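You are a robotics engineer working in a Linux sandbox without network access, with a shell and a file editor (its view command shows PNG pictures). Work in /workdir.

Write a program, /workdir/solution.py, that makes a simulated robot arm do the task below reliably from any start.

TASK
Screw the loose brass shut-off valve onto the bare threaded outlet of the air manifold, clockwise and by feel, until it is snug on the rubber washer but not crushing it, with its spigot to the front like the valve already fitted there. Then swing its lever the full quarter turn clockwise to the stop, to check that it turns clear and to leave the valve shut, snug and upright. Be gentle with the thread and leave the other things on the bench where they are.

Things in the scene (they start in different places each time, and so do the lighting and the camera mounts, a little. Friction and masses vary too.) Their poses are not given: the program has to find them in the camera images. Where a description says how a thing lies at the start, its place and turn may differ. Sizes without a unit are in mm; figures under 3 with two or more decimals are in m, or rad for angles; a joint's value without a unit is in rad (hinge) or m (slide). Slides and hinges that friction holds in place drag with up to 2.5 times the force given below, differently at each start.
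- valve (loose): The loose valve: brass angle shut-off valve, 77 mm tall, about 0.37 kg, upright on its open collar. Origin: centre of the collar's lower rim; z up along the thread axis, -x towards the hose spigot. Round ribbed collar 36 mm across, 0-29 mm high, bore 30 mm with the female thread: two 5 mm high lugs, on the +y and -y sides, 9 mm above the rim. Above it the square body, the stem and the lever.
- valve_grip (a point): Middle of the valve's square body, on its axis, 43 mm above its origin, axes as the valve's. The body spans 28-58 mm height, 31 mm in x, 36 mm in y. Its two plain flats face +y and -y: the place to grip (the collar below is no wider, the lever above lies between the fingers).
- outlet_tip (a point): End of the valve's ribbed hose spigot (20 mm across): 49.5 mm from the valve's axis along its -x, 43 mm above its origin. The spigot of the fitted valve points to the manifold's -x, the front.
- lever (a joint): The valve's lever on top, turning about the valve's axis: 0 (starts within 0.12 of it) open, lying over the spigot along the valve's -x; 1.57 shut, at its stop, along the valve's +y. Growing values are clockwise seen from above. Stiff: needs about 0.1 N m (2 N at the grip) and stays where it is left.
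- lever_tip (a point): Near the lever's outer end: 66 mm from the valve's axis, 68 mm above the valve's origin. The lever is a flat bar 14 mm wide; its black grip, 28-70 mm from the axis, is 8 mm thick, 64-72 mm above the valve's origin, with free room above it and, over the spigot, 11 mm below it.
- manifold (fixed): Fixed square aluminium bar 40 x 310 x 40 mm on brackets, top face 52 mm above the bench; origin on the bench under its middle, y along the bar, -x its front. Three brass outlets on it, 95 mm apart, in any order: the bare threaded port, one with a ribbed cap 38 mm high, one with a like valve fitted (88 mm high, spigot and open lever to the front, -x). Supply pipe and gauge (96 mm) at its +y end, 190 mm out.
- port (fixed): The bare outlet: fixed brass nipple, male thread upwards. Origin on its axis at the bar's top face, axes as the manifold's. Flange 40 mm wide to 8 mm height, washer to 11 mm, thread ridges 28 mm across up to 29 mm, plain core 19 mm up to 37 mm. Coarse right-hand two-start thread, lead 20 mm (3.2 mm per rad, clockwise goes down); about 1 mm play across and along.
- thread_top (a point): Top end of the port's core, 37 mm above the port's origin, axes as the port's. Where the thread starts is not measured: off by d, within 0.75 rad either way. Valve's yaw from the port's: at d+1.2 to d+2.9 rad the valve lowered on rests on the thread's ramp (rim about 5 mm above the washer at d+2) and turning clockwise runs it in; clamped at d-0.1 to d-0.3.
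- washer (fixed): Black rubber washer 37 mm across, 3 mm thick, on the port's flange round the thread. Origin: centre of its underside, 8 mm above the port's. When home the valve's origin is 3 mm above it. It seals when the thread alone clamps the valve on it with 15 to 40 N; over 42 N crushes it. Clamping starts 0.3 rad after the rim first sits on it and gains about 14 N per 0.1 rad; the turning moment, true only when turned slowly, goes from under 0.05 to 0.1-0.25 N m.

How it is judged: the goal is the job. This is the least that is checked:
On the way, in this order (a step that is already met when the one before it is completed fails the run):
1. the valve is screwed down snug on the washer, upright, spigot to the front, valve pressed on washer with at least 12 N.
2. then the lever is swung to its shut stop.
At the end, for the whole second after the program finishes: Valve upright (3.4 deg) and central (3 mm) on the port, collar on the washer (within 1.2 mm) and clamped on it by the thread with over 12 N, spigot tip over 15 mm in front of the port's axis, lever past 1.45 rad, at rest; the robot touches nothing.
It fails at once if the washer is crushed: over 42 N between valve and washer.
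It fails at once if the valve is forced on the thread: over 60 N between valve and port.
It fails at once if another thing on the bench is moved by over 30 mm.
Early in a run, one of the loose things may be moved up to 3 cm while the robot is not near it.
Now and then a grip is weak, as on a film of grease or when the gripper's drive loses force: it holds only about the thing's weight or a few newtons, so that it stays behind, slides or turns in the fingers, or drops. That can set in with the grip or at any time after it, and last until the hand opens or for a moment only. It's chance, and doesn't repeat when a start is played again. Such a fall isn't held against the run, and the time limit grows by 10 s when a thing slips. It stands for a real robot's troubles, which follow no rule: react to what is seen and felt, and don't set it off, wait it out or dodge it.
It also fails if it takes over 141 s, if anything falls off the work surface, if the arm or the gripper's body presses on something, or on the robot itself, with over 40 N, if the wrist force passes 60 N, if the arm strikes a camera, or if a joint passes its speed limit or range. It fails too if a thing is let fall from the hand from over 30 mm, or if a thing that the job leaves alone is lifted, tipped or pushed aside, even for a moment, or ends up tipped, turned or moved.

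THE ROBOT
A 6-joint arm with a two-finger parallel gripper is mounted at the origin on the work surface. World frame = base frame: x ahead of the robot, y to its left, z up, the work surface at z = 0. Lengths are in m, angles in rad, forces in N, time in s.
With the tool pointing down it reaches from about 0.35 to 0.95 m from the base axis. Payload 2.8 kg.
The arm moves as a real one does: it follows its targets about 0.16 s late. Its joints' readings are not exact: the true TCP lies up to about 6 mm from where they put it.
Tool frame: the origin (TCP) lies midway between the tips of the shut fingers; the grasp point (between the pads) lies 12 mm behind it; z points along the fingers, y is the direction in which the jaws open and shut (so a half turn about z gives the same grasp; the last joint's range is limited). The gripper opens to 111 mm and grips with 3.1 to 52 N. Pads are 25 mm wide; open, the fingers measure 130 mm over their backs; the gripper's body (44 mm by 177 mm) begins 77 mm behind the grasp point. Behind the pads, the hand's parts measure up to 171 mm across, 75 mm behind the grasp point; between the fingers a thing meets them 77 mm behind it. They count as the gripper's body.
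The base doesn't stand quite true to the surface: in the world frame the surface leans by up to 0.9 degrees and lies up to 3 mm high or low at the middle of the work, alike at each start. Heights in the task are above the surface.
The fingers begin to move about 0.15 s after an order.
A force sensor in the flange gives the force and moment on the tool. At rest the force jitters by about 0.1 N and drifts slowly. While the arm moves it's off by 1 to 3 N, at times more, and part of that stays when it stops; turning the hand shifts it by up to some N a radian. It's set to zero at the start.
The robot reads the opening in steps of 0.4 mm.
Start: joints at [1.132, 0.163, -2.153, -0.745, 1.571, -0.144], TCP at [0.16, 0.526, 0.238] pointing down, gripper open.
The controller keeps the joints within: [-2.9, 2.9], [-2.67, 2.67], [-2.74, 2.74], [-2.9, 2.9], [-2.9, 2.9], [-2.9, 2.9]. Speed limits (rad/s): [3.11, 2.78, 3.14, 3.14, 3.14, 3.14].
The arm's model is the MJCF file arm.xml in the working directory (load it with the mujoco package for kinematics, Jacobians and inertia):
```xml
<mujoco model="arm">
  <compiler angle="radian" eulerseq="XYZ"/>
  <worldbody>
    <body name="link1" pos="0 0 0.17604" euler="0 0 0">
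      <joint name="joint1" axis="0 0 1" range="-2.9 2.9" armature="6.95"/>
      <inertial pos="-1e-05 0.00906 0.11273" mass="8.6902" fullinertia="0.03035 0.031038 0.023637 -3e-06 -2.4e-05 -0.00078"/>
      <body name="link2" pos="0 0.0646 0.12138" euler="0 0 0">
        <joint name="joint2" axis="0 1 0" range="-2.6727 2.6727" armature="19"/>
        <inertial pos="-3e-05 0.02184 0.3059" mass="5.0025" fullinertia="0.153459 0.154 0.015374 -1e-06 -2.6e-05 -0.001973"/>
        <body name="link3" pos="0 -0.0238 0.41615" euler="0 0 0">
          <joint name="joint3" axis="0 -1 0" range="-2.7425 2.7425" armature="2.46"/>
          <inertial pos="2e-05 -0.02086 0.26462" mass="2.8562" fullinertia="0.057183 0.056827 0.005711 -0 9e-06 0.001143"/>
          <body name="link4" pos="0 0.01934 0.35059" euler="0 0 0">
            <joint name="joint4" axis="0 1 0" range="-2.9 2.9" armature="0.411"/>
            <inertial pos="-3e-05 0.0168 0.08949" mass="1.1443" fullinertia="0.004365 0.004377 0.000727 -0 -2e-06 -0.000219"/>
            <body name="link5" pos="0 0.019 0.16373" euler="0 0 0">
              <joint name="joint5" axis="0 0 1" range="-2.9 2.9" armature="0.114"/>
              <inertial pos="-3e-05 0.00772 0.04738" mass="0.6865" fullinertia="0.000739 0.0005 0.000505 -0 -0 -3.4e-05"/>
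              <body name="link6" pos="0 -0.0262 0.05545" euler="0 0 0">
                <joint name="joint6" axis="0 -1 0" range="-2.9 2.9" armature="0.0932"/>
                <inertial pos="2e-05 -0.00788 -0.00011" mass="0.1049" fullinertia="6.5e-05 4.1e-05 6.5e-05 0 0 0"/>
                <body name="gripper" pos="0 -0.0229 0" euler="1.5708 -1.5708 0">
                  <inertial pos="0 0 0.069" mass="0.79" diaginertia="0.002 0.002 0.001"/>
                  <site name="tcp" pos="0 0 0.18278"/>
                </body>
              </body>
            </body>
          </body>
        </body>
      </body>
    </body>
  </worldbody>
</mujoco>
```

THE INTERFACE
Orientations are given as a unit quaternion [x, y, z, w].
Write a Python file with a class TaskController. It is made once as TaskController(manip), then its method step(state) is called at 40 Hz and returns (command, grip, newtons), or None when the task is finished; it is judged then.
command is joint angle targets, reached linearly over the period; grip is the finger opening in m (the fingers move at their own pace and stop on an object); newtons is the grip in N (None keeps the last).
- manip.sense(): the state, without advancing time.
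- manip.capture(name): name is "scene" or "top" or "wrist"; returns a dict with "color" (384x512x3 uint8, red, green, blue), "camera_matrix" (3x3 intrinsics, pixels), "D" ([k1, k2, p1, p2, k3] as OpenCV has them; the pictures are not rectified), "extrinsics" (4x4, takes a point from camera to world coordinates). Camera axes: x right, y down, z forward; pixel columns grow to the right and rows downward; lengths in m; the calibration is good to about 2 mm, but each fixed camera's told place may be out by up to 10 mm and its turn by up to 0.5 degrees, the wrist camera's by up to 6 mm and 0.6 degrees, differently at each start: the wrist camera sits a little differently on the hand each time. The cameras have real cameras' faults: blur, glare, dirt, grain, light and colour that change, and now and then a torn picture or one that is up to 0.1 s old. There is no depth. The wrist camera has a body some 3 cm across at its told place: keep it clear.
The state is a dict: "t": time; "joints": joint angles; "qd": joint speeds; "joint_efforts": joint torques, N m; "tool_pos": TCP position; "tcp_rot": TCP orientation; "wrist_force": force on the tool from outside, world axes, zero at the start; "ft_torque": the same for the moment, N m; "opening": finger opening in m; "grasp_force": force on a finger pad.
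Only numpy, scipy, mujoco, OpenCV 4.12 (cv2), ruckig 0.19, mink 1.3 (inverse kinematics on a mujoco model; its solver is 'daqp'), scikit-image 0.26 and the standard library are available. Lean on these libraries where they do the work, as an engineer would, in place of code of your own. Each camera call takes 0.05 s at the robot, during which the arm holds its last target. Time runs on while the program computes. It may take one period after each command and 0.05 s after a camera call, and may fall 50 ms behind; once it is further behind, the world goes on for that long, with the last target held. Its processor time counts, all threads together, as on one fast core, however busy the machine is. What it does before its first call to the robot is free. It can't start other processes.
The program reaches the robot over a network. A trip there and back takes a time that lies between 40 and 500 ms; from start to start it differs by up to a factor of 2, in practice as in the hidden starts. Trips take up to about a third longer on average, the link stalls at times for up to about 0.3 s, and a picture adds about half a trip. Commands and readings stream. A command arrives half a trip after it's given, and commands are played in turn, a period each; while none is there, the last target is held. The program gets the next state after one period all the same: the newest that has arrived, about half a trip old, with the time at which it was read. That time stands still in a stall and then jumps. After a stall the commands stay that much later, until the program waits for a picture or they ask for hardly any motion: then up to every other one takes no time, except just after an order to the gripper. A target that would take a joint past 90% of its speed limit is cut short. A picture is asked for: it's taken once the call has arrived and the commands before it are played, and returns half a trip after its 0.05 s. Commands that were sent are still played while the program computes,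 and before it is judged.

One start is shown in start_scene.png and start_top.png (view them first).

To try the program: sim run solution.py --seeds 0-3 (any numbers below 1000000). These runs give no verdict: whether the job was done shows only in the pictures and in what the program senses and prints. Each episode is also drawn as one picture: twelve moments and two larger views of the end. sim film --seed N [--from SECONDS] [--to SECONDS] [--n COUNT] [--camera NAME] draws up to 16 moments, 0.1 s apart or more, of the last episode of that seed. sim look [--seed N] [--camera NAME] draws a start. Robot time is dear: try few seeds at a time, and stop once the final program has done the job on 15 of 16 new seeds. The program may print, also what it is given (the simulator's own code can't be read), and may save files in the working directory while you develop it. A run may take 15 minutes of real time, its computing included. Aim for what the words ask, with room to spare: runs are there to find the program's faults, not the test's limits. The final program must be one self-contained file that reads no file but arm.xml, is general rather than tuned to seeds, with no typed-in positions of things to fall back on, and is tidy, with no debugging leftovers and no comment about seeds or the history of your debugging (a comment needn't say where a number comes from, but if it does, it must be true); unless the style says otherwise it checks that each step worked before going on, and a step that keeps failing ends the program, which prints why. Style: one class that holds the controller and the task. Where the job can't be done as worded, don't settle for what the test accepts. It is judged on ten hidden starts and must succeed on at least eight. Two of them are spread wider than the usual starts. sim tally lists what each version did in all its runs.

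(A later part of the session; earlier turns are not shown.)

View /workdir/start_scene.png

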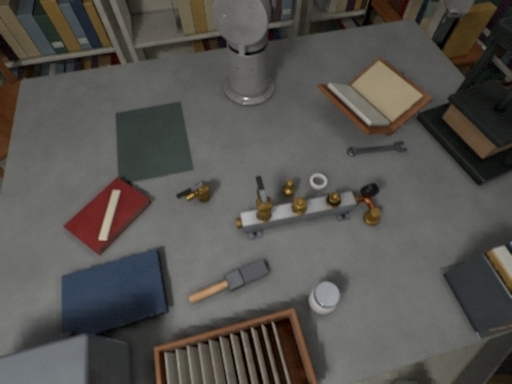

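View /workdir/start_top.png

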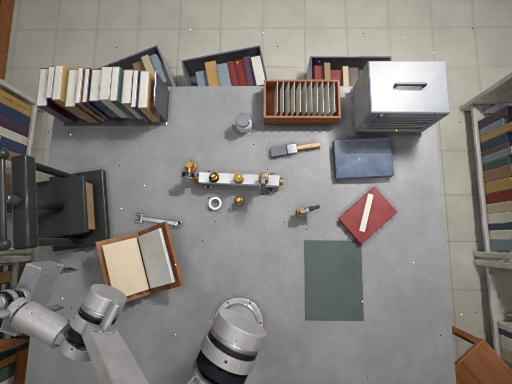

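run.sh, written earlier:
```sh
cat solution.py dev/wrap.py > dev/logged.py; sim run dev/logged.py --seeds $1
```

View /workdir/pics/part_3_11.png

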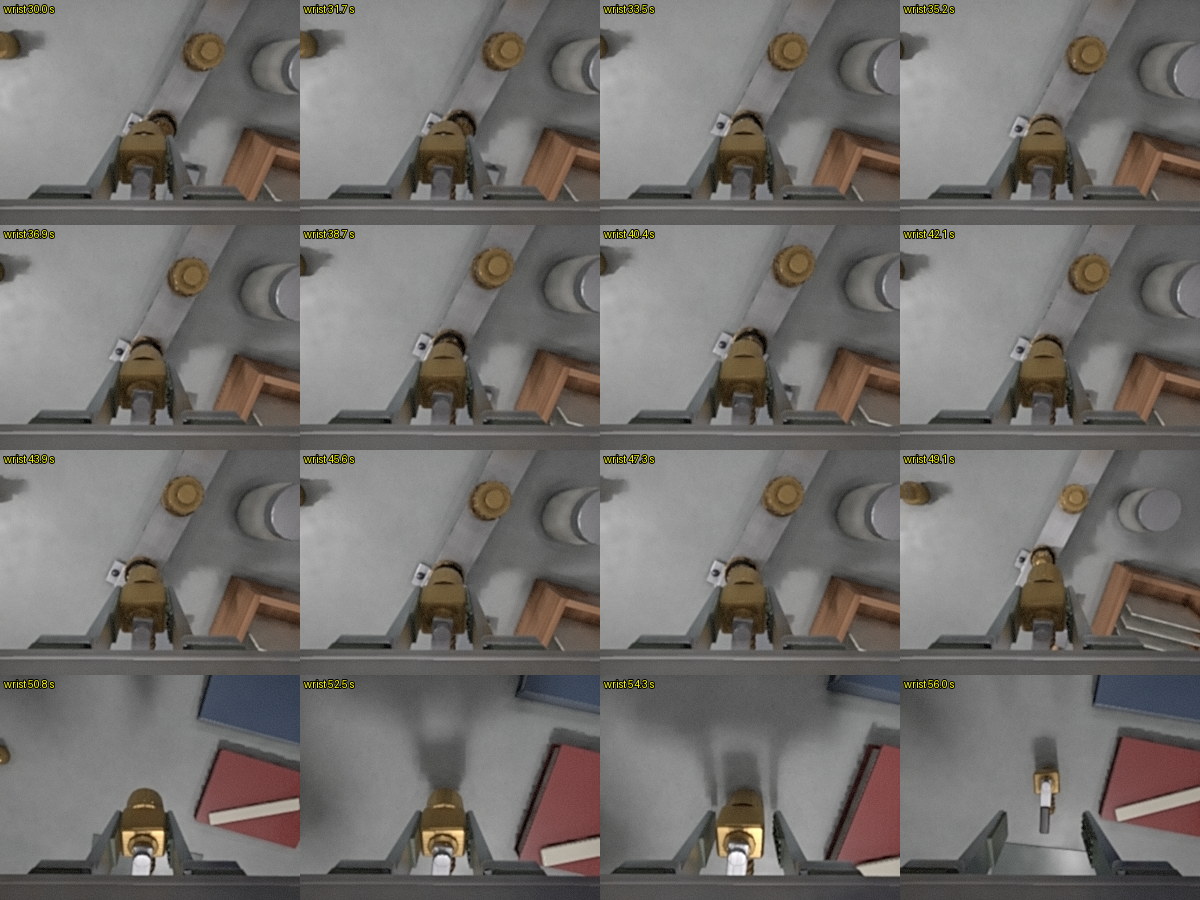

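```bash
cd /workdir && wc solution.py && cat -n solution.py | sed -n 1,420p
```

```bash
cd /workdir && cat -n solution.py | sed -n 421,1000p
```

```bash
cd /workdir && cat dev/wrap.py run.sh; sim tally
```

```text
  792  4399 40983 solution.py
     1	"""Screw the loose shut-off valve onto the manifold's bare port, then shut its lever."""
     2	from itertools import permutations, product
     3	from types import SimpleNamespace
     4	
     5	import cv2
     6	import mink
     7	import mujoco
     8	import numpy as np
     9	import ruckig
    10	from scipy.ndimage import map_coordinates, maximum_filter
    11	from scipy.optimize import least_squares
    12	from scipy.spatial.transform import Rotation
    13	
    14	MM = 1e-3
    15	DT = 0.025
    16	
    17	# The things.
    18	BAR_TOP = 0.052
    19	OUTLET_PITCH = 0.095
    20	WASHER_TOP = 0.011
    21	CORE_TOP = 0.037
    22	CORE_CLEARANCE = 0.0055
    23	LEAD = 0.0032
    24	RIM_RADIUS = 0.0165
    25	START_YAW = 2.05
    26	BODY_WIDTH = 0.036
    27	LEVER_STOP = 1.57
    28	SNUG_MOMENT = 0.34
    29	MOMENT_PER_RAD = 2.4
    30	WIND_UP = 0.018
    31	MOMENT_PER_PRESS = 0.005
    32	
    33	# The robot.
    34	WRIST_LIMIT = 2.86
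    35	ARM_OFFSET = 0.079
    36	FULL_OPENING = 0.111
    37	GRIP_OPENING = 0.066
    38	GRIP_HEIGHT = 0.028
    39	FIRM_GRIP = 50.0
    40	LIGHT_GRIP = 7.0
    41	FINGER_ANGLE = 0.33
    42	LOOK_HEIGHT = 0.165
    43	WORK_AREA = np.arange(0.25, 0.95, 0.004), np.arange(-0.54, 0.54, 0.004)
    44	SENSOR_TO_RIM = 0.228
    45	TRAVEL_HEIGHT = 0.19
    46	
    47	PLAIN, BRASS, BLACK, SHINY = range(4)
    48	VALVE_SPREAD = [0.01, 0.01, 0.005, 0.2, 0.1, 0.005, 0.005]
    49	
    50	
    51	class TaskController:
    52	    def __init__(self, manip):
    53	        cv2.setNumThreads(1)
    54	        self.manip = manip
    55	        self.arm = mink.Configuration(mujoco.MjModel.from_xml_path("arm.xml"))
    56	        self.tcp_task = mink.FrameTask("tcp", "site", position_cost=1.0, orientation_cost=[0.02, 0.02, 1.0])
    57	        self.idle_joints = []
    58	        self.script = None
    59	        self.state = None
    60	        self.target = None
    61	        self.opening = FULL_OPENING
    62	        self.grip_force = FIRM_GRIP
    63	        self.history = []
    64	        self.stale_ticks = 0
    65	        self.bias = np.zeros((3, 6))
    66	        self.mount = np.zeros(6)
    67	        self._build_shapes()
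    68	
    69	    def step(self, state):
    70	        self._record(state)
    71	        if self.script is None:
    72	            self.arm.update(np.array(state["joints"]))
    73	            self.target = self._pose().copy()
    74	            self.parking = self.target[:2].copy(), None, self.target[3]
    75	            self.script = self._task()
    76	        try:
    77	            next(self.script)
    78	        except StopIteration:
    79	            return None
    80	        except RuntimeError as reason:
    81	            print(f"Stopped at {state['t']:.1f} s: {reason}")
    82	            return None
    83	        return self._joint_targets(), self.opening, self.grip_force
    84	
    85	    # ------------------------------------------------------------------ the task
    86	
    87	    def _task(self):
    88	        fixed_views = [self._view("top"), self._view("scene")]
    89	        self.manifold = self._search_manifold(fixed_views, *WORK_AREA, np.arange(-np.pi, np.pi, 0.05))
    90	        guesses = self._search_valve(fixed_views, *WORK_AREA)
    91	        yield from self._move(z=0.28)
    92	        yield from self._locate_port()
    93	        for _ in range(4):
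    94	            valve = yield from self._locate_valve(guesses)
    95	            if abs(self._wrap(valve[3] - self._grip_yaw(valve))) > 0.03:
    96	                valve = yield from self._turn_on_bench(valve)
    97	            elif ((yield from self._pick(valve, self._grip_yaw(valve))) and (yield from self._carry(valve))
    98	                  and (yield from self._touch_core()) and (yield from self._centre())
    99	                  and (yield from self._land()) and (yield from self._run_in())):
   100	                break
   101	            else:
   102	                yield from self._put_back(valve)
   103	            guesses = [valve]
   104	        else:
   105	            raise RuntimeError("could not get the valve onto the thread")
   106	        yield from self._tighten()
   107	        yield from self._shut_lever()
   108	
   109	    def _locate_port(self):
   110	        """Find the bare port, and calibrate the wrist camera and the force sensor by turning the hand over it."""
   111	        grid = np.arange(-0.25, 0.25, 0.003)
   112	        for attempt in range(3):
   113	            yield from self._move(self.manifold[:2] - (0.02 + 0.03 * attempt) * self._heading(self.manifold[3]), 0.24,
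   114	                                  self.manifold[3], speed=0.45)
   115	            overview = yield from self._look()
   116	            rough = self._search_manifold([overview], self.manifold[0] + grid, self.manifold[1] + grid,
   117	                                          self.manifold[3] + np.arange(-0.2, 0.2, 0.02))
   118	            manifold, port = self._identify_outlets(overview, rough)
   119	            views, first = [overview], len(self.history)
   120	            for turn in (-1.0, 0.55, 2.1):
   121	                yield from self._move(port[:2], LOOK_HEIGHT, self._reachable_yaw(port, manifold[3] + turn))
   122	                views.append((yield from self._look()))
   123	            self.mount = np.zeros(6)
   124	            port, support = self._fit(views, self._port_shape, port, [0.01] * 3, (10, 6, 4, 3, 2.5), calibrate=True)
   125	            self.note('port', port * 1e3, self.mount * 1e3, support)
   126	            if support > 0.42:
   127	                self.manifold, self.port = manifold, port
   128	                sweep = np.array(self.history[first:])
   129	                self.bias = np.linalg.lstsq(self._bias_terms(sweep[:, 3]), sweep[:, 4:], rcond=None)[0]
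   130	                return
   131	        raise RuntimeError("cannot make out the bare port")
   132	
   133	    def _locate_valve(self, guesses):
   134	        """Pose of the valve standing on the bench, from two close looks."""
   135	        self.opening = GRIP_OPENING
   136	        for _ in range(2):
   137	            for guess in guesses:
   138	                valve = yield from self._inspect(guess)
   139	                if valve is not None:
   140	                    return valve
   141	            yield from self._move(z=0.3)
   142	            yield from self._move(*self.parking, speed=0.45)
   143	            yield from self._wait(0.3)
   144	            guesses = self._search_valve([self._view("top"), self._view("scene")], *WORK_AREA)
   145	        raise RuntimeError("cannot find the loose valve standing upright")
   146	
   147	    def _inspect(self, guess):
   148	        grid = np.arange(-0.1, 0.1, 0.002)
   149	        yaw = self._grip_yaw(guess)
   150	        yield from self._move(z=max(self.target[2], LOOK_HEIGHT))
   151	        yield from self._move(guess[:2], 0.19, yaw - 1.2 * np.sign(yaw - self._base_turn(guess)), speed=0.4)
   152	        far = yield from self._look()
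   153	        fits = [self._fit([far], self._valve_shape, rough, VALVE_SPREAD)
   154	                for rough in self._search_valve([far], guess[0] + grid, guess[1] + grid)]
   155	        valve, support = max(fits, key=lambda fit: fit[1], default=(None, 0))
   156	        self.note('valve far', valve, [round(f[1], 2) for f in fits])
   157	        if support < 0.4:
   158	            return None
   159	        yield from self._move(valve[:2], yaw=self._grip_yaw(valve), z=0.11)
   160	        near = yield from self._look()
   161	        valve, support = self._fit([far, near], self._valve_shape, valve, VALVE_SPREAD, (10, 6, 4, 3, 2.5))
   162	        self.note('valve both', valve * 1e3, support)
   163	        return valve if support > 0.4 else None
   164	
   165	    def _turn_on_bench(self, valve):
   166	        """The last joint cannot reach this yaw: take the valve the other way round and stand it at a better one."""
   167	        base = self._base_turn(valve)
   168	        if (yield from self._pick(valve, base + self._wrap(valve[3] + np.pi - base))):
   169	            valve = np.r_[valve[:3], base + 2.4, valve[4:]]
   170	            yield from self._move(z=self.target[2] + 0.008, speed=0.05)
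   171	            yield from self._move(yaw=valve[3] - np.pi, turn_speed=1.0)
   172	        yield from self._set_down(valve)
   173	        return valve
   174	
   175	    def _pick(self, valve, yaw):
   176	        yield from self._move(valve[:2], yaw=yaw)
   177	        yield from self._move(z=valve[2] + GRIP_HEIGHT, speed=0.1)
   178	        yield from self._settle(0.0022)
   179	        return (yield from self._grip())
   180	
   181	    def _grip(self):
   182	        for _ in range(3):
   183	            self.opening, self.grip_force = 0.0, FIRM_GRIP
   184	            if (yield from self._wait(2.0, until=self._holding)):
   185	                return True
   186	            self.note('poor grip', self.state['opening'], self.state['grasp_force'])
   187	            yield from self._release(BODY_WIDTH + 0.012)
   188	        return False
   189	
   190	    def _release(self, opening):
   191	        self.opening = opening
   192	        yield from self._wait(2.5, until=lambda: self.state["opening"] > min(opening - 0.002, BODY_WIDTH + 0.015))
   193	
   194	    def _carry(self, valve):
   195	        """Bring the valve to the front of the port and check there that it still sits square in the fingers."""
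   196	        def lost():
   197	            return not self._holding()
   198	
   199	        front = self.port[:2] - 0.045 * self._heading(self.manifold[3])
   200	        start_yaw = self._reachable_yaw(self.port, self.manifold[3] + START_YAW)
   201	        if ((yield from self._move(z=TRAVEL_HEIGHT, speed=0.2, until=lost))
   202	                or (yield from self._move(front, yaw=start_yaw, until=lost))):
   203	            return self._failed("the grip gave way")
   204	        view = yield from self._look()
   205	        self.lever = valve[4]
   206	        self.depth, pitch, support = self._fit_held_valve(view)
   207	        self.note('held', self.depth * 1e3, pitch, support)
   208	        if lost() or support < 0.25 or self.depth > GRIP_HEIGHT + 0.012 or abs(pitch) > 0.07:
   209	            return self._failed("the valve has slipped in the fingers")
   210	        return True
   211	
   212	    def _touch_core(self):
   213	        """Rest the collar's rim on the top of the core, to learn its height exactly."""
   214	        top = self.port[2] + CORE_TOP
   215	        yield from self._move(self.port[:2] + RIM_RADIUS * self._heading(self.target[3] + np.pi / 2))
   216	        yield from self._move(z=top + max(self.depth - 0.002, GRIP_HEIGHT) + 0.004, speed=0.1)
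   217	        yield from self._tare()
   218	        if not (yield from self._move(z=top + GRIP_HEIGHT - 0.007, speed=0.002,
   219	                                      until=lambda: self._wrench(2)[2] > 1.8)):
   220	            return self._failed("the collar did not meet the core")
   221	        self.rim_zero = self._pose()[2] - CORE_TOP
   222	        self.note('depth', (self.rim_zero - self.port[2]) * 1e3)
   223	        yield from self._move(z=self.rim_zero + CORE_TOP + 0.005, speed=0.03)
   224	        yield from self._move(self.port[:2], speed=0.03)
   225	        return self._holding() or self._failed("the grip gave way")
   226	
   227	    def _centre(self):
   228	        """With the plain core in the bore, feel for it on four sides and go to the middle."""
   229	        yield from self._move(z=self.rim_zero + CORE_TOP + 0.001, speed=0.01)
   230	        if (yield from self._move(z=self.rim_zero + 0.033, speed=0.005, until=lambda: self._wrench()[2] > 4)):
   231	            return self._failed("the collar does not go over the core")
   232	        outward = self.port[:2] / np.linalg.norm(self.port[:2])
   233	        centre = self.port[:2].copy()
   234	        for axis in (np.array([-outward[1], outward[0]]), outward):
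   235	            ahead = yield from self._probe(centre, axis, CORE_CLEARANCE - 0.0015)
   236	            behind = yield from self._probe(centre, -axis, 2 * CORE_CLEARANCE - ahead)
   237	            self.note('touch', ahead * 1e3, behind * 1e3, (ahead + behind) * 1e3)
   238	            centre += axis * (ahead - behind) / 2
   239	            yield from self._move(self.target[:2] + 0.0018 * axis, speed=0.002)
   240	            yield from self._move(centre, speed=0.01)
   241	            yield from self._settle(0.0014)
   242	            if not 0.008 < ahead + behind < 0.016 or abs(ahead - behind) > 0.008 or not self._holding():
   243	                return self._failed("the core is not felt where it should be")
   244	        return True
   245	
   246	    def _probe(self, centre, way, free):
   247	        def touching():
   248	            return self._side_force(2) @ way < -1.2
   249	
   250	        if not (yield from self._move(centre + free * way, speed=0.01, until=touching)):
   251	            yield from self._move(centre + 0.011 * way, speed=0.0023, until=touching)
   252	        return (self._pose()[:2] - centre) @ way
   253	
   254	    def _land(self):
   255	        """Lower the lugs onto the thread's ramp. How high that is tells where the thread starts."""
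   256	        def landed():
   257	            return self._wrench(3)[2] > 2.0
   258	
   259	        yield from self._tare(0.6)
   260	        if not (yield from self._move(z=self.rim_zero + 0.020, speed=0.005, until=landed)):
   261	            yield from self._move(z=self.rim_zero + 0.011, speed=0.0014, until=landed)
   262	        self.landing = self._pose().copy()
   263	        gap = self.landing[2] - self.rim_zero - WASHER_TOP
   264	        self.seat_yaw = self.landing[3] - gap / LEAD
   265	        self.note('landed', gap * 1e3, 'seat', self.seat_yaw - self.manifold[3])
   266	        return 0.0015 < gap < 0.0095 or self._failed("the valve does not come to rest on the thread's ramp")
   267	
   268	    def _run_in(self):
   269	        """Follow the helix down, resting lightly on it, until the rim sits on the washer."""
   270	        self.idle_joints = [0, 2]
   271	        while self.target[3] > self.seat_yaw - 0.1:
   272	            wrench, ahead = self._wrench(6), self.target[3] - self.seat_yaw
   273	            if wrench[5] > 0.15 or np.abs(wrench[:3]).max() > 28:
   274	                if ahead < 0.25:
   275	                    break
   276	                yield from self._unscrew()
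   277	                return self._failed("the thread binds")
   278	            sinking = 1.1 - wrench[2] / 10 if ahead > 0 else 0.6 - wrench[2] / 8
   279	            yield from self._screw(np.clip(0.12 + 0.7 * ahead, 0.12, 0.35), sinking)
   280	        yield from self._wait(0.4)
   281	        self.note('seated', self._pose()[3] - self.seat_yaw, (self._pose()[2] - self.rim_zero) * 1e3, self._wrench(8))
   282	        return True
   283	
   284	    def _screw(self, rate, sinking):
   285	        """One period of turning about the port's axis, going down by a share of the lead and yielding sideways."""
   286	        offset, side = self.target[:2] - self.port[:2], self._side_force(6)
   287	        side *= max(0.0, 1 - 1.5 / max(np.linalg.norm(side), 1e-6))
   288	        drift = rate * np.array([offset[1], -offset[0]]) + np.clip(5e-5 * side, -4e-4, 4e-4)
   289	        yield from self._advance([*drift, -LEAD * rate * np.clip(sinking, 0, 2), -rate])
   290	
   291	    def _unscrew(self):
   292	        self.idle_joints = []
   293	        yield from self._move(z=self.landing[2] + 0.001, yaw=self.landing[3], turn_speed=0.4,
   294	                              until=lambda: abs(self._wrench()[2]) > 25)
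   295	
   296	    def _put_back(self, valve):
   297	        """Stand the valve where it was picked up, if it is still in the hand."""
   298	        if self.state["opening"] > 0.005 and np.linalg.norm(self.target[:2] - valve[:2]) > 0.002:
   299	            if self.target[2] < self.port[2] + CORE_TOP + GRIP_HEIGHT + 0.012:
   300	                yield from self._move(z=self.port[2] + CORE_TOP + GRIP_HEIGHT + 0.012, speed=0.02)
   301	            yield from self._move(z=TRAVEL_HEIGHT, speed=0.2)
   302	            yield from self._move(valve[:2], yaw=self._grip_yaw(valve))
   303	        yield from self._set_down(valve)
   304	
   305	    def _set_down(self, valve):
   306	        """Under a light grip the valve slides in the fingers as it lands, and stands itself upright."""
   307	        if self.state["opening"] > BODY_WIDTH - 0.004:
   308	            yield from self._move(z=min(self.target[2], valve[2] + 0.062), speed=0.15)
   309	            self.grip_force = LIGHT_GRIP
   310	            yield from self._move(z=valve[2] + GRIP_HEIGHT - 0.001, speed=0.025)
   311	        elif self.state["opening"] > 0.005:
   312	            yield from self._move(z=min(self.target[2], valve[2] + 0.08), speed=0.15)
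   313	            yield from self._tare()
   314	            yield from self._move(z=valve[2] + 0.055, speed=0.003, until=lambda: self._wrench()[2] > 2.5)
   315	        yield from self._wait(0.3)
   316	        yield from self._release(GRIP_OPENING)
   317	
   318	    def _regrip(self):
   319	        """Let go so that the valve settles on the washer, and take it again without strain."""
   320	        yield from self._release(BODY_WIDTH + 0.008)
   321	        self.idle_joints = [0, 1, 2, 3]
   322	        yield from self._tare()
   323	        self.target[:3] = self._pose()[:3]
   324	        if not (yield from self._grip()):
   325	            raise RuntimeError("cannot grip the valve on the port")
   326	
   327	    def _clamp_moment(self):
   328	        """The turning moment, less the washer friction that the hand's own pressing adds."""
   329	        wrench = self._wrench(6)
   330	        return wrench[5] - MOMENT_PER_PRESS * wrench[2]
   331	
   332	    def _tighten(self):
   333	        """Turn to the snug moment. It only counts if the hand was not straining the valve as well."""
   334	        for attempt in range(5):
   335	            yield from self._regrip()
   336	            start = self._pose()[3]
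   337	            if attempt:
   338	                yield from self._move(yaw=start - WIND_UP, turn_speed=0.04)
   339	                yield from self._finish_turn()
   340	            if self._clamp_moment() < 0.85 * SNUG_MOMENT:
   341	                yield from self._turn_until_snug()
   342	            strained = (abs(self._wrench(6)[2]) > 10 or np.linalg.norm(self._side_force(6)) > 6
   343	                        or abs(self.seat_yaw - self._pose()[3] - 0.35) > 0.15)
   344	            self.note('tight', self._pose()[3] - self.seat_yaw, start - self._pose()[3], self._clamp_moment(), self._wrench(6)[2], self._side_force(6))
   345	            if self._clamp_moment() > 0.82 * SNUG_MOMENT and (not strained or start - self._pose()[3] < 0.07):
   346	                return
   347	        raise RuntimeError("cannot feel the valve come snug")
   348	
   349	    def _turn_until_snug(self):
   350	        """Stop early by the moment that the turn already ordered, but not yet felt, will add."""
   351	        while self._clamp_moment() + MOMENT_PER_RAD * (self._pose()[3] - self.target[3]) < SNUG_MOMENT:
   352	            if not self._holding(least_force=12) or abs(self._wrench(6)[2]) > 14:
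   353	                break
   354	            if self.target[3] < self.manifold[3] - 1.2:
   355	                raise RuntimeError("the valve does not come tight with its spigot to the front")
   356	            yield from self._screw(0.06 if self._clamp_moment() < 0.18 else 0.04, sinking=0)
   357	        yield from self._finish_turn()
   358	
   359	    def _finish_turn(self):
   360	        yield from self._wait(1.5, until=lambda: self._pose()[3] - self.target[3] < 0.003)
   361	        yield from self._wait(0.2)
   362	
   363	    def _shut_lever(self):
   364	        body_yaw, seat = self._pose()[3], self.port[2] + WASHER_TOP
   365	        yield from self._release(FULL_OPENING)
   366	        self.idle_joints = []
   367	        valve = yield from self._inspect_fitted(body_yaw, self.lever)
   368	        for _ in range(3):
   369	            stopped = yield from self._push_lever(max(body_yaw, valve[3] - 0.02), valve[3] - valve[4], seat)
   370	            valve = yield from self._inspect_fitted(body_yaw, LEVER_STOP)
   371	            if stopped and valve[4] > LEVER_STOP - 0.12:
   372	                return
   373	            self._failed("the lever is not at its stop")
   374	            body_yaw, seat = valve[3], seat - 0.002
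   375	        raise RuntimeError("cannot swing the lever to its stop")
   376	
   377	    def _inspect_fitted(self, body_yaw, lever):
   378	        seat = self.port[2] + WASHER_TOP
   379	        yield from self._move(self.port[:2], seat + 0.10, speed=0.15)
   380	        for _ in range(2):
   381	            view = yield from self._look()
   382	            for guesses in ([(body_yaw, lever)], product(body_yaw - np.arange(0, 0.5, 0.2), np.arange(0, 1.7, 0.2))):
   383	                valve, support = max((self._fit([view], self._valve_shape, [*self.port[:2], seat, *guess, 0, 0],
   384	                                                VALVE_SPREAD) for guess in guesses), key=lambda fit: fit[1])
   385	                self.note('fitted', (valve - [*self.port[:2], seat, body_yaw, 0, 0, 0]) * 1e3, support)
   386	                if support > 0.35:
   387	                    return valve
   388	        raise RuntimeError("the valve is not seen standing on the port")
   389	
   390	    def _push_lever(self, body_yaw, lever_yaw, seat):
   391	        """Push the lever round with the side of one open finger, turning the hand about the valve's axis.
   392	
   393	        The stop is approached slowly: pushing on it would tighten the valve further.
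   394	        """
   395	        at_stop = body_yaw + FINGER_ANGLE
   396	        swing = lever_yaw - body_yaw + LEVER_STOP + 0.13
   397	        if at_stop + swing > self._base_turn(self.port) + WRIST_LIMIT:
   398	            at_stop -= np.pi
   399	        yield from self._move(yaw=at_stop + swing)
   400	        yield from self._move(z=seat + 0.061, speed=0.1)
   401	        yield from self._tare(0.7)
   402	        yield from self._move(yaw=at_stop + 0.05, turn_speed=0.5, until=lambda: self._wrench()[5] > SNUG_MOMENT)
   403	        yield from self._wait(0.5)
   404	        limit = np.clip(self._wrench(16)[5], 0.1, 0.27) + 0.045
   405	        while self._wrench(5)[5] < limit and self.target[3] > self._reachable_yaw(self.port, at_stop - 0.3):
   406	            yield from self._advance([0, 0, 0, -0.025])
   407	        stopped = self._wrench(5)[5] >= limit
   408	        self.note('stop', stopped, limit, self._pose()[3] - at_stop)
   409	        yield from self._move(yaw=self.target[3] + 0.15)
   410	        return stopped
   411	
   412	    def _failed(self, reason):
   413	        print(f"Retrying at {self.state['t']:.1f} s: {reason}")
   414	        return False
   415	
   416	    # ------------------------------------------------------------------ moving
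   417	
   418	    def _joint_targets(self):
   419	        """Inverse kinematics for the target.
   420
```

```text
   421	        The big joints stick and jump on tiny moves. Those listed as idle are therefore told to be where they are,
   422	        so that their drives build up no force, and the other joints make up for them.
   423	        """
   424	        idle = []
   425	        if self.idle_joints:
   426	            angles = self.arm.q
   427	            angles[self.idle_joints] = np.array(self.state["joints"])[self.idle_joints]
   428	            self.arm.update(angles)
   429	            idle = [mink.DofFreezingTask(self.arm.model, self.idle_joints)]
   430	        pointing_down = mink.SO3.from_z_radians(self.target[3]) @ mink.SO3.from_x_radians(np.pi)
   431	        self.tcp_task.set_target(mink.SE3.from_rotation_and_translation(pointing_down, self.target[:3]))
   432	        for _ in range(6):
   433	            change = mink.solve_ik(self.arm, [self.tcp_task], 1.0, "daqp", damping=1e-9, constraints=idle)
   434	            self.arm.integrate_inplace(change, 1.0)
   435	            if np.abs(change).max() < 1e-4:
   436	                break
   437	        return self.arm.q
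   438	
   439	    def _move(self, xy=None, z=None, yaw=None, speed=0.3, turn_speed=1.8, until=None):
   440	        """Go straight to a pose; return True if `until` cut the move short."""
   441	        start, goal = self.target.copy(), self.target.copy()
   442	        for part, value in ((slice(0, 2), xy), (2, z), (3, yaw)):
   443	            if value is not None:
   444	                goal[part] = value
   445	        length, angle = np.linalg.norm((goal - start)[:3]), abs(goal[3] - start[3])
   446	        limits = ruckig.InputParameter(1)
   447	        limits.current_position, limits.target_position = [0.0], [1.0]
   448	        limits.max_velocity = [1 / max(length / speed, angle / turn_speed, 1e-3)]
   449	        limits.max_acceleration = [1 / max(length / 0.8, angle / 4.0, 1e-3)]
   450	        limits.max_jerk = [6 * limits.max_acceleration[0]]
   451	        path = ruckig.Trajectory(1)
   452	        ruckig.Ruckig(1).calculate(limits, path)
   453	        for t in np.arange(DT, path.duration + DT, DT):
   454	            self.target = start + (goal - start) * path.at_time(min(t, path.duration))[0][0]
   455	            yield
   456	            if until and until():
   457	                return True
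   458	        return False
   459	
   460	    def _advance(self, velocity):
   461	        """One period of motion by feel; none while the link has stalled and nothing new is felt."""
   462	        if self.stale_ticks < 4:
   463	            self.target = self.target + DT * np.array(velocity)
   464	        yield
   465	
   466	    def _settle(self, tolerance):
   467	        """Wait for the hand to arrive. Friction can hold a joint short after a quick reversal; a slow one frees it."""
   468	        for _ in range(2):
   469	            if (yield from self._wait(1.3, until=lambda: np.linalg.norm((self._pose() - self.target)[:3]) < tolerance)):
   470	                return
   471	            self.note('stuck', (self._pose() - self.target) * 1e3)
   472	            goal = self.target.copy()
   473	            self.target[:3] = self._pose()[:3]
   474	            yield from self._move(goal[:2], goal[2], speed=0.0025)
   475	
   476	    def _wait(self, seconds, until=None):
   477	        for _ in range(round(seconds / DT)):
   478	            yield
   479	            if until and until():
   480	                return True
   481	        return False
   482	
   483	    @staticmethod
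   484	    def _heading(yaw):
   485	        return np.array([np.cos(yaw), np.sin(yaw)])
   486	
   487	    @staticmethod
   488	    def _wrap(angle):
   489	        return (angle + np.pi) % (2 * np.pi) - np.pi
   490	
   491	    @staticmethod
   492	    def _base_turn(place):
   493	        """First joint's angle with the hand over `place`; the last joint's is this less the hand's yaw."""
   494	        return np.arctan2(place[1], place[0]) - np.arcsin(ARM_OFFSET / np.hypot(place[0], place[1]))
   495	
   496	    def _reachable_yaw(self, place, yaw):
   497	        base = self._base_turn(place)
   498	        return np.clip(yaw, base - WRIST_LIMIT, base + WRIST_LIMIT)
   499	
   500	    def _grip_yaw(self, valve):
   501	        base = self._base_turn(valve)
   502	        return self._reachable_yaw(valve, base + self._wrap(valve[3] - base))
   503	
   504	    # ------------------------------------------------------------------ feeling
   505	
   506	    def _record(self, state):
   507	        fresh = self.state is None or state["t"] > self.state["t"]
   508	        self.stale_ticks = 0 if fresh else self.stale_ticks + 1
   509	        self.state = state
   510	        if fresh:
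   511	            x_axis = Rotation.from_quat(state["tcp_rot"]).apply([1, 0, 0])
   512	            rough_yaw = state["joints"][0] - state["joints"][5]
   513	            yaw = rough_yaw + self._wrap(np.arctan2(x_axis[1], x_axis[0]) - rough_yaw)
   514	            self.history.append(np.r_[state["tool_pos"], yaw, state["wrist_force"], state["ft_torque"]])
   515	
   516	    def _holding(self, least_force=0.6 * FIRM_GRIP):
   517	        return abs(self.state["opening"] - BODY_WIDTH) < 0.004 and self.state["grasp_force"] > least_force
   518	
   519	    def _pose(self):
   520	        return self.history[-1][:4]
   521	
   522	    @staticmethod
   523	    def _bias_terms(yaws):
   524	        return np.c_[np.ones_like(yaws), np.cos(yaws), np.sin(yaws)]
   525	
   526	    def _wrench(self, samples=4):
   527	        recent = np.array(self.history[-samples:])
   528	        return (recent[:, 4:] - self._bias_terms(recent[:, 3]) @ self.bias).mean(0)
   529	
   530	    def _side_force(self, samples):
   531	        wrench = self._wrench(samples)
   532	        return np.array([-wrench[4], wrench[3]]) / SENSOR_TO_RIM
   533	
   534	    def _tare(self, seconds=0.9):
   535	        yield from self._wait(seconds)
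   536	        self.bias[0] += self._wrench(10)
   537	
   538	    # ------------------------------------------------------------------ shapes
   539	
   540	    def _build_shapes(self):
   541	        """Convex parts (vertices, finish), listed from the bottom up."""
   542	        cylinder, box = self._cylinder, self._box
   543	        spigot = cylinder(9.1, 15, 49)[:, ::-1] * [-1, 1, 1] + [0, 0, 0.043]
   544	        self.flange_parts = [(cylinder(20.3, 0, 8), BRASS), (cylinder(18.5, 8, 11), BLACK)]
   545	        self.port_parts = self.flange_parts + [
   546	            (cylinder(13.4, 11, 23), BRASS), (cylinder(9.5, 23, 32), BRASS), (cylinder(6.5, 36.9, 37), SHINY)]
   547	        self.cap_parts = [(cylinder(20, 0, 8), BRASS), (cylinder(18, 8, 32), BRASS)]
   548	        self.body_parts = [
   549	            (cylinder(17.4, 0, 29), BRASS), (spigot, BRASS), (box(-14.5, 14.5, 17.55, 28, 58, 2), BRASS)]
   550	        self.lever_parts = [
   551	            (box(-30, 7.6, 7, 66, 70, 0.3), PLAIN), (cylinder(6.5, 70, 77), PLAIN),
   552	            (box(-70, -29.8, 6.75, 64, 72, 2.5), BLACK)]
   553	
   554	    @staticmethod
   555	    def _cylinder(radius, bottom, top):
   556	        angles = np.linspace(0, 2 * np.pi, 32, endpoint=False)
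   557	        return MM * np.array([(radius * np.cos(a), radius * np.sin(a), z) for z in (bottom, top) for a in angles])
   558	
   559	    @staticmethod
   560	    def _box(x_min, x_max, half_width, bottom, top, rounding):
   561	        low, high = np.array([x_min, -half_width, bottom]), np.array([x_max, half_width, top])
   562	        bulges = np.array(list(np.ndindex(2, 2, 2))[1:], float)
   563	        bulges *= rounding / np.linalg.norm(bulges, axis=1, keepdims=True)
   564	        return MM * np.vstack([np.where(corner, high - rounding + bulges, low + rounding - bulges)
   565	                               for corner in np.ndindex(2, 2, 2)])
   566	
   567	    @staticmethod
   568	    def _placed(parts, origin, yaw=0.0, tilt=(0.0, 0.0)):
   569	        turn = cv2.Rodrigues(np.array([*tilt, 0.0]))[0] @ cv2.Rodrigues(np.array([0.0, 0.0, yaw]))[0]
   570	        return [(vertices @ turn.T + origin, finish) for vertices, finish in parts]
   571	
   572	    def _valve_shape(self, pose):
   573	        return (self._placed(self.body_parts, pose[:3], pose[3], pose[5:])
   574	                + self._placed(self.lever_parts, pose[:3], pose[3] - pose[4], pose[5:]))
   575	
   576	    def _port_shape(self, origin):
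   577	        return self._placed(self.port_parts, origin)
   578	
   579	    def _outlet(self, manifold, slot):
   580	        return manifold[:3] + slot * OUTLET_PITCH * np.r_[self._heading(manifold[3] + np.pi / 2), 0]
   581	
   582	    def _manifold_shape(self, pose, order):
   583	        port, cap, fitted = (self._outlet(pose, slot) for slot in order)
   584	        return (self._port_shape(port) + self._placed(self.cap_parts, cap) + self._placed(self.flange_parts, fitted)
   585	                + self._placed(self.body_parts + self.lever_parts, fitted + [0, 0, WASHER_TOP], pose[3]))
   586	
   587	    # ------------------------------------------------------------------ seeing
   588	
   589	    def _look(self):
   590	        yield from self._wait(0.45)
   591	        view = self._view("wrist")
   592	        self._record(self.manip.sense())
   593	        return view
   594	
   595	    def _view(self, camera):
   596	        """Take a picture; rectify and white-balance it and derive the layers that the searches use."""
   597	        def blur(image, sigma):
   598	            return cv2.GaussianBlur(image, (0, 0), sigma)
   599	
   600	        shot = self.manip.capture(camera)
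   601	        on_hand = camera == "wrist"
   602	        intrinsics = np.array(shot["camera_matrix"])
   603	        colour = shot["color"] if on_hand else cv2.medianBlur(shot["color"], 3)
   604	        rgb = cv2.undistort(colour, intrinsics, np.array(shot["D"])).astype(np.float32)
   605	        sample = rgb[40:-40:4, 40:-40:4].reshape(-1, 3)
   606	        sample = sample[sample.max(1) <= np.percentile(sample.max(1), 80)] + 1
   607	        level = float(np.median(sample))
   608	        r, g, b = cv2.split(rgb * np.median(sample.mean(1, keepdims=True) / sample, axis=0))
   609	        grey = (r + g + b) / 3
   610	        yellow = np.minimum(r - b, np.minimum(2.6 * (g - b) - (r - b), 4 * (r - g) + 0.3 * (r - b)))
   611	        brass = np.clip((blur(yellow, 0.8) / (blur(grey, 0.8) + 0.2 * level) - 0.04) / 0.3, 0, 1)
   612	        surround = cv2.medianBlur(np.clip(grey, 0, 255).astype(np.uint8), 51).astype(np.float32) + 5
   613	        black = np.clip((0.9 - blur(np.maximum(r, g), 0.6) / surround) / 0.45, 0, 1) * (1 - brass)
   614	        return SimpleNamespace(intrinsics=intrinsics, pose=np.array(shot["extrinsics"]), on_hand=on_hand,
   615	                               brass=brass, black=black, chroma=blur((r + g) / 2 - b, 0.7) / level,
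   616	                               grey=blur(grey, 0.6) / level)
   617	
   618	    def _project(self, view, points, mount=None):
   619	        local = (points - view.pose[:3, 3]) @ view.pose[:3, :3]
   620	        if view.on_hand:
   621	            mount = self.mount if mount is None else mount
   622	            local = (local - mount[:3]) @ cv2.Rodrigues(mount[3:])[0]
   623	        rays = local[..., :2] / np.maximum(local[..., 2:], 0.01)
   624	        return rays * np.diag(view.intrinsics)[:2] + view.intrinsics[:2, 2]
   625	
   626	    def _plan(self, views, layer, xs, ys, z):
   627	        """A layer as seen on the level plane at height z, averaged over the views."""
   628	        points = np.stack(np.broadcast_arrays(xs[:, None], ys[None], z), -1)
   629	        return np.mean([cv2.remap(getattr(view, layer), self._project(view, points).astype(np.float32), None,
   630	                                  cv2.INTER_LINEAR) for view in views], 0)
   631	
   632	    def _brass_blobs(self, views, xs, ys, z):
   633	        cell, plan = xs[1] - xs[0], self._plan(views, "brass", xs, ys, z)
   634	        blobs = cv2.GaussianBlur(plan, (0, 0), 0.010 / cell) - cv2.GaussianBlur(plan, (0, 0), 0.028 / cell)
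   635	        return np.sqrt(np.maximum(blobs, 0))
   636	
   637	    @staticmethod
   638	    def _match_spots(plan, spots, cell, yaws):
   639	        """Sum of a plan over a pattern of (x, y, weight) spots, for each yaw and place of the pattern."""
   640	        scores = np.zeros((len(yaws), *plan.shape), np.float32)
   641	        for score, c, s in zip(scores, np.cos(yaws), np.sin(yaws)):
   642	            for x, y, weight in spots:
   643	                shift = np.array([[1, 0, -(s * x + c * y) / cell], [0, 1, -(c * x - s * y) / cell]])
   644	                score += weight * cv2.warpAffine(plan, shift, plan.shape[::-1])
   645	        return scores
   646	
   647	    def _search_manifold(self, views, xs, ys, yaws):
   648	        """Rough pose from its brass: three outlets, the end plug and the supply pipe's elbow."""
   649	        cell = xs[1] - xs[0]
   650	        outlets = [(0, slot * OUTLET_PITCH, 1) for slot in (-1, 0, 1)]
   651	        ends = [(0, -0.163, 0.7), (0.05, 0.19, 0.7)]
   652	        scores = (self._match_spots(self._brass_blobs(views, xs, ys, 0.075), outlets, cell, yaws)
   653	                  + self._match_spots(self._brass_blobs(views, xs, ys, 0.035), ends, cell, yaws))
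   654	        k, i, j = np.unravel_index(scores.argmax(), scores.shape)
   655	        return np.array([xs[i], ys[j], BAR_TOP, yaws[k]])
   656	
   657	    def _search_valve(self, views, xs, ys):
   658	        """Rough poses, best first, of brass blobs off the manifold that have a black grip beside them."""
   659	        def blur(plan, size):
   660	            return cv2.GaussianBlur(plan, (0, 0), size / cell)
   661	
   662	        cell, yaws = xs[1] - xs[0], np.arange(-np.pi, np.pi, np.pi / 24)
   663	        grip = [(x, y, w / 3) for x in (-0.035, -0.049, -0.063) for y, w in ((0, 1), (-0.016, -0.5), (0.016, -0.5))]
   664	        levers = [self._match_spots(blur(self._plan([view], "black", xs, ys, 0.069), 0.003), grip, cell, yaws)
   665	                  for view in views]
   666	        lever = np.sqrt((np.maximum(levers[0], 0) + 0.02) * (np.maximum(levers[-1], 0) + 0.02))
   667	        # Two cameras see the bench alike except around tall things, which the hand should keep away from.
   668	        shades = [np.log(self._plan([view], "grey", xs, ys, 0) + 0.05) for view in views]
   669	        difference = shades[0] - shades[-1]
   670	        tall = blur(abs(difference - blur(difference, 0.04)), 0.07)
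   671	        score = self._brass_blobs(views, xs, ys, 0.04) * lever.max(0) / (1 + (tall / 0.22) ** 6)
   672	        dx, dy = xs[:, None] - self.manifold[0], ys[None] - self.manifold[1]
   673	        c, s = self._heading(self.manifold[3])
   674	        across, along = c * dx + s * dy, c * dy - s * dx
   675	        score[(abs(across) < 0.05) & (abs(along) < 0.18)] = 0
   676	        score[(abs(across - 0.025) < 0.08) & (abs(along - 0.19) < 0.055)] = 0
   677	        peaks = np.argwhere((score == maximum_filter(score, int(0.06 / cell))) & (score > 0))
   678	        peaks = sorted(peaks, key=lambda peak: -score[tuple(peak)])[:3]
   679	        if len(views) > 1: self.note('cands',[round(float(score[tuple(p)]),3) for p in peaks])
   680	        return [np.array([xs[i], ys[j], 0, yaws[lever[:, i, j].argmax()], 0, 0, 0]) for i, j in peaks]
   681	
   682	    def _identify_outlets(self, view, rough):
   683	        """The manifold's pose and the port's origin, for the order of outlets that fits the view best."""
   684	        best = None
   685	        for order in permutations((-1, 0, 1)):
   686	            pose, support = self._fit([view], lambda p: self._manifold_shape(p, order), rough,
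   687	                                      [0.01, 0.01, 0.003, 0.05], (8, 4))
   688	            port = self._outlet(pose, order[0])
   689	            score = support + 0.5 * self._fit([view], self._port_shape, port, [0.002] * 3, (3,))[1]
   690	            if best is None or score > best[0]:
   691	                best = score, pose, port
   692	        return best[1:]
   693	
   694	    def _fit_held_valve(self, view):
   695	        """How far the rim hangs below the fingertips, how the valve is pitched between the pads, and the support."""
   696	        hand = self._pose()
   697	        ahead, left = self._heading(hand[3]), self._heading(hand[3] + np.pi / 2)
   698	
   699	        def shape(p):
   700	            depth, pitch, x, y, lever = p
   701	            rim = hand[:2] + (x - 0.043 * pitch) * ahead + y * left
   702	            return self._valve_shape([*rim, hand[2] - depth, hand[3], lever, *(pitch * left)])
   703	
   704	        fits = [self._fit([view], shape, [GRIP_HEIGHT + slide, pitch, 0, 0, self.lever],
   705	                          [0.008, 0.1, 0.004, 0.002, 0.03])
   706	                for slide in (0.002, 0.016) for pitch in (0.0, -0.2)]
   707	        held, support = max(fits, key=lambda fit: fit[1])
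   708	        return held[0], held[1], support
   709	
   710	    def _outline(self, view, parts):
   711	        """Points on the visible borders between unlike finishes, each between two of the parts' vertices."""
   712	        label = np.zeros(view.grey.shape, np.uint8)
   713	        rows, first_vertex = [], 0
   714	        for number, (vertices, _) in enumerate(parts, 1):
   715	            pixels = self._project(view, vertices)
   716	            hull = cv2.convexHull(pixels.astype(np.float32), returnPoints=False)[:, 0]
   717	            corners = pixels[hull]
   718	            cv2.fillConvexPoly(label, np.round(corners * 16).astype(np.int32), number, shift=4)
   719	            sides = np.roll(corners, -1, 0) - corners
   720	            lengths = np.linalg.norm(sides, axis=1)
   721	            run = np.r_[0, np.cumsum(lengths)]
   722	            stations = np.arange(0, run[-1], max(2.5, run[-1] / 400))
   723	            k = np.searchsorted(run, stations, "right") - 1
   724	            share = (stations - run[k]) / lengths[k]
   725	            rows.append(np.c_[first_vertex + hull[k], first_vertex + np.roll(hull, -1)[k], np.full(len(k), number),
   726	                              share, corners[k] + share[:, None] * sides[k],
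   727	                              sides[k, ::-1] * [1, -1] / lengths[k, None]])
   728	            first_vertex += len(vertices)
   729	        rows = np.vstack(rows)
   730	        own, pixels, normals = rows[:, 2].astype(int), rows[:, 4:6], rows[:, 6:]
   731	        inner, outer = self._profiles(label, pixels, normals, np.array([-1.5, 1.5]), order=0).T
   732	        finish = np.array([PLAIN] + [finish for _, finish in parts])
   733	        colour = np.where(finish == SHINY, BRASS, finish)
   734	        unlike = np.where(finish[own] == SHINY, finish[outer] == BRASS, finish[own] != colour[outer])
   735	        above_gripper = (pixels > 4).all(1) & (pixels < np.array(label.shape[::-1]) - [5, 68]).all(1)
   736	        seen = (colour[inner] == colour[own]) & (outer < own) & unlike & above_gripper
   737	        return SimpleNamespace(ends=rows[seen, :2].astype(int), share=rows[seen, 3:4], pixels=pixels[seen],
   738	                               normals=normals[seen], inside=finish[own[seen]], outside=finish[outer[seen]])
   739	
   740	    @staticmethod
   741	    def _profiles(image, pixels, normals, offsets, order=1):
   742	        spots = pixels[:, None] + normals[:, None] * offsets[:, None]
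   743	        return map_coordinates(image, [spots[..., 1], spots[..., 0]], order=order, mode="nearest")
   744	
   745	    def _find_edges(self, view, parts, reach):
   746	        """The outline, with the picture's matching edge within `reach` pixels of each of its points."""
   747	        line = self._outline(view, parts)
   748	        offsets = np.arange(-reach - 1, reach + 1.01, 0.5)
   749	        by_brightness = (line.inside == BLACK) | (line.outside == BLACK) | (line.inside == SHINY)
   750	        rising = (line.inside == BLACK) | ((line.inside == PLAIN) & ~by_brightness)
   751	        profiles = np.where(by_brightness[:, None], self._profiles(view.grey, line.pixels, line.normals, offsets),
   752	                            self._profiles(view.chroma, line.pixels, line.normals, offsets))
   753	        slopes = (profiles[:, 2:] - profiles[:, :-2]) * np.where(rising, 1, -1)[:, None]
   754	        before, here, after, offsets = slopes[:, :-2], slopes[:, 1:-1], slopes[:, 2:], offsets[2:-2]
   755	        peaks = here * ((here >= before) & (here >= after))
   756	        best = np.arange(len(peaks)), (peaks * np.exp(-0.5 * (offsets / reach) ** 2)).argmax(1)
   757	        bend = np.minimum(before[best] - 2 * here[best] + after[best], -1e-6)
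   758	        found = peaks[best] > 0.012
   759	        shift = found * (offsets[best[1]] + 0.25 * (before[best] - after[best]) / bend)
   760	        line.targets = line.pixels + line.normals * shift[:, None]
   761	        line.weights = found * np.sqrt(np.clip(peaks[best] / 0.12, 0, 1))
   762	        line.support = float((line.weights * (abs(shift) < 1.5)).sum() / max(len(found), 30))
   763	        return line
   764	
   765	    def _fit(self, views, shape, guess, spread, reaches=(8, 5, 3, 2.5), calibrate=False):
   766	        """Pull a shape's pose, and if asked the wrist camera's mount, onto the edges in the views.
   767	
   768	        Returns the pose and its support: the share of the outline that lies on such edges.
   769	        """
   770	        size = len(guess)
   771	        start = np.r_[guess, self.mount] if calibrate else np.array(guess, float)
   772	        spread = np.r_[spread, [0.004] * 3, [0.007] * 3] if calibrate else np.array(spread)
   773	
   774	        def residuals(steps, lines, scale):
   775	            values = start + steps * spread
   776	            vertices = np.vstack([v for v, _ in shape(values[:size])])
   777	            errors = []
   778	            for view, line in zip(views, lines):
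   779	                points = vertices[line.ends[:, 0]] * (1 - line.share) + vertices[line.ends[:, 1]] * line.share
   780	                pixels = self._project(view, points, values[size:] if calibrate else None)
   781	                errors.append(((pixels - line.targets) * line.normals).sum(1) * line.weights)
   782	            errors = np.concatenate(errors)
   783	            return np.r_[np.sign(errors) * scale * np.sqrt(np.log1p((errors / scale) ** 2)), steps]
   784	
   785	        steps, pose = np.zeros(len(start)), start[:size]
   786	        for reach in reaches:
   787	            lines = [self._find_edges(view, shape(pose), reach) for view in views]
   788	            steps = least_squares(residuals, steps, args=(lines, reach / 4), max_nfev=8, ftol=1e-3).x
   789	            pose, mount = np.split(start + steps * spread, [size])
   790	            if calibrate:
   791	                self.mount = mount
   792	        return pose, float(np.mean([self._find_edges(view, shape(pose), 3).support for view in views]))
```

```text

import pickle as _pk, time as _time, traceback as _tb
np.set_printoptions(precision=3,suppress=True,linewidth=170)
_Base=TaskController
class _M:
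    def __init__(s,m,o): s.m=m; s.o=o
    def sense(s): return s.m.sense()
    def capture(s,n):
        c=s.m.capture(n); s.o.pics.append(dict(c,name=n,t=s.o.state['t'],cmd=s.o.target.copy(),tag=s.o.log[-1]['tag'] if s.o.log else '',mount=s.o.mount.copy())); return c
class TaskController(_Base):
    def __init__(s,m):
        s.pics=[]; s.log=[]; s.notes=[]; _Base.__init__(s,_M(m,s))
    def tag(s):
        g=s.script; names=[]
        while g is not None: names.append(g.gi_code.co_name); g=g.gi_yieldfrom
        return '/'.join(n for n in names[1:] if n not in('_move','_wait'))
    def note(s,*a): s.notes.append((s.state['t'],a)); print(f"{s.state['t']:6.1f}",*[round(float(x),3) if isinstance(x,float) else x for x in a])
    def step(s,st):
        try: r=_Base.step(s,st)
        except Exception: print(_tb.format_exc()); r=None
        s.log.append(dict(st,cmd=s.target.copy(),tag=s.tag(),grip=s.opening,q=s.arm.q,w=s._wrench(1),pose=s._pose().copy()))
        if r is None or (st['t']>139 and not hasattr(s,'saved')):
            s.saved=1; fn=f'data/r_{int(_time.time()*1000)}.pkl'; print(fn)
            _pk.dump(dict(log=s.log,pics=s.pics,notes=s.notes,port=getattr(s,'port',None),manifold=getattr(s,'manifold',None),mount=s.mount),open(fn,'wb'))
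        return r
cat solution.py dev/wrap.py > dev/logged.py; sim run dev/logged.py --seeds $1
versions 1-1: 1 runs
version 2, dev/e1.py: 1 runs, on seeds 0; peak wrist force 1 N, highest fall 0 mm, largest shift of a thing to be left alone 0 mm
version 3, dev/explore0.py: 14 runs, on seeds 0-13; peak wrist force 0 N, highest fall 0 mm, largest shift of a thing to be left alone 0 mm
version 4, dev/e2.py: 1 runs, on seeds 0; peak wrist force 30 N, highest fall 27 mm, largest shift of a thing to be left alone 0 mm
version 5, dev/logged.py: 1 runs, on seeds 0; peak wrist force 17 N, highest fall 0 mm, largest shift of a thing to be left alone 0 mm
version 6, dev/logged.py: 1 runs, on seeds 0; peak wrist force 36 N, highest fall 0 mm, largest shift of a thing to be left alone 0 mm
version 7, dev/logged.py: 1 runs, on seeds 0; peak wrist force 31 N, highest fall 0 mm, largest shift of a thing to be left alone 0 mm
version 8, dev/logged.py: 3 runs, on seeds 0,5,7; peak wrist force 31 N, highest fall 0 mm, largest shift of a thing to be left alone 0 mm
version 9, dev/logged.py: 2 runs, on seeds 0,5; peak wrist force 34 N, highest fall 0 mm, largest shift of a thing to be left alone 0 mm
version 10, dev/logged.py: 3 runs, on seeds 0-1,7; peak wrist force 25 N, highest fall 0 mm, largest shift of a thing to be left alone 0 mm
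version 11, dev/logged.py: 4 runs, on seeds 0,2-4; peak wrist force 21 N, highest fall 0 mm, largest shift of a thing to be left alone 0 mm
version 12, dev/logged.py: 4 runs, on seeds 2-3,6,8; peak wrist force 27 N, highest fall 0 mm, largest shift of a thing to be left alone 0 mm
version 13, dev/logged.py: 4 runs, on seeds 2,9-11; peak wrist force 13 N, highest fall 0 mm, largest shift of a thing to be left alone 0 mm
The program as it stands hasn't run.
```

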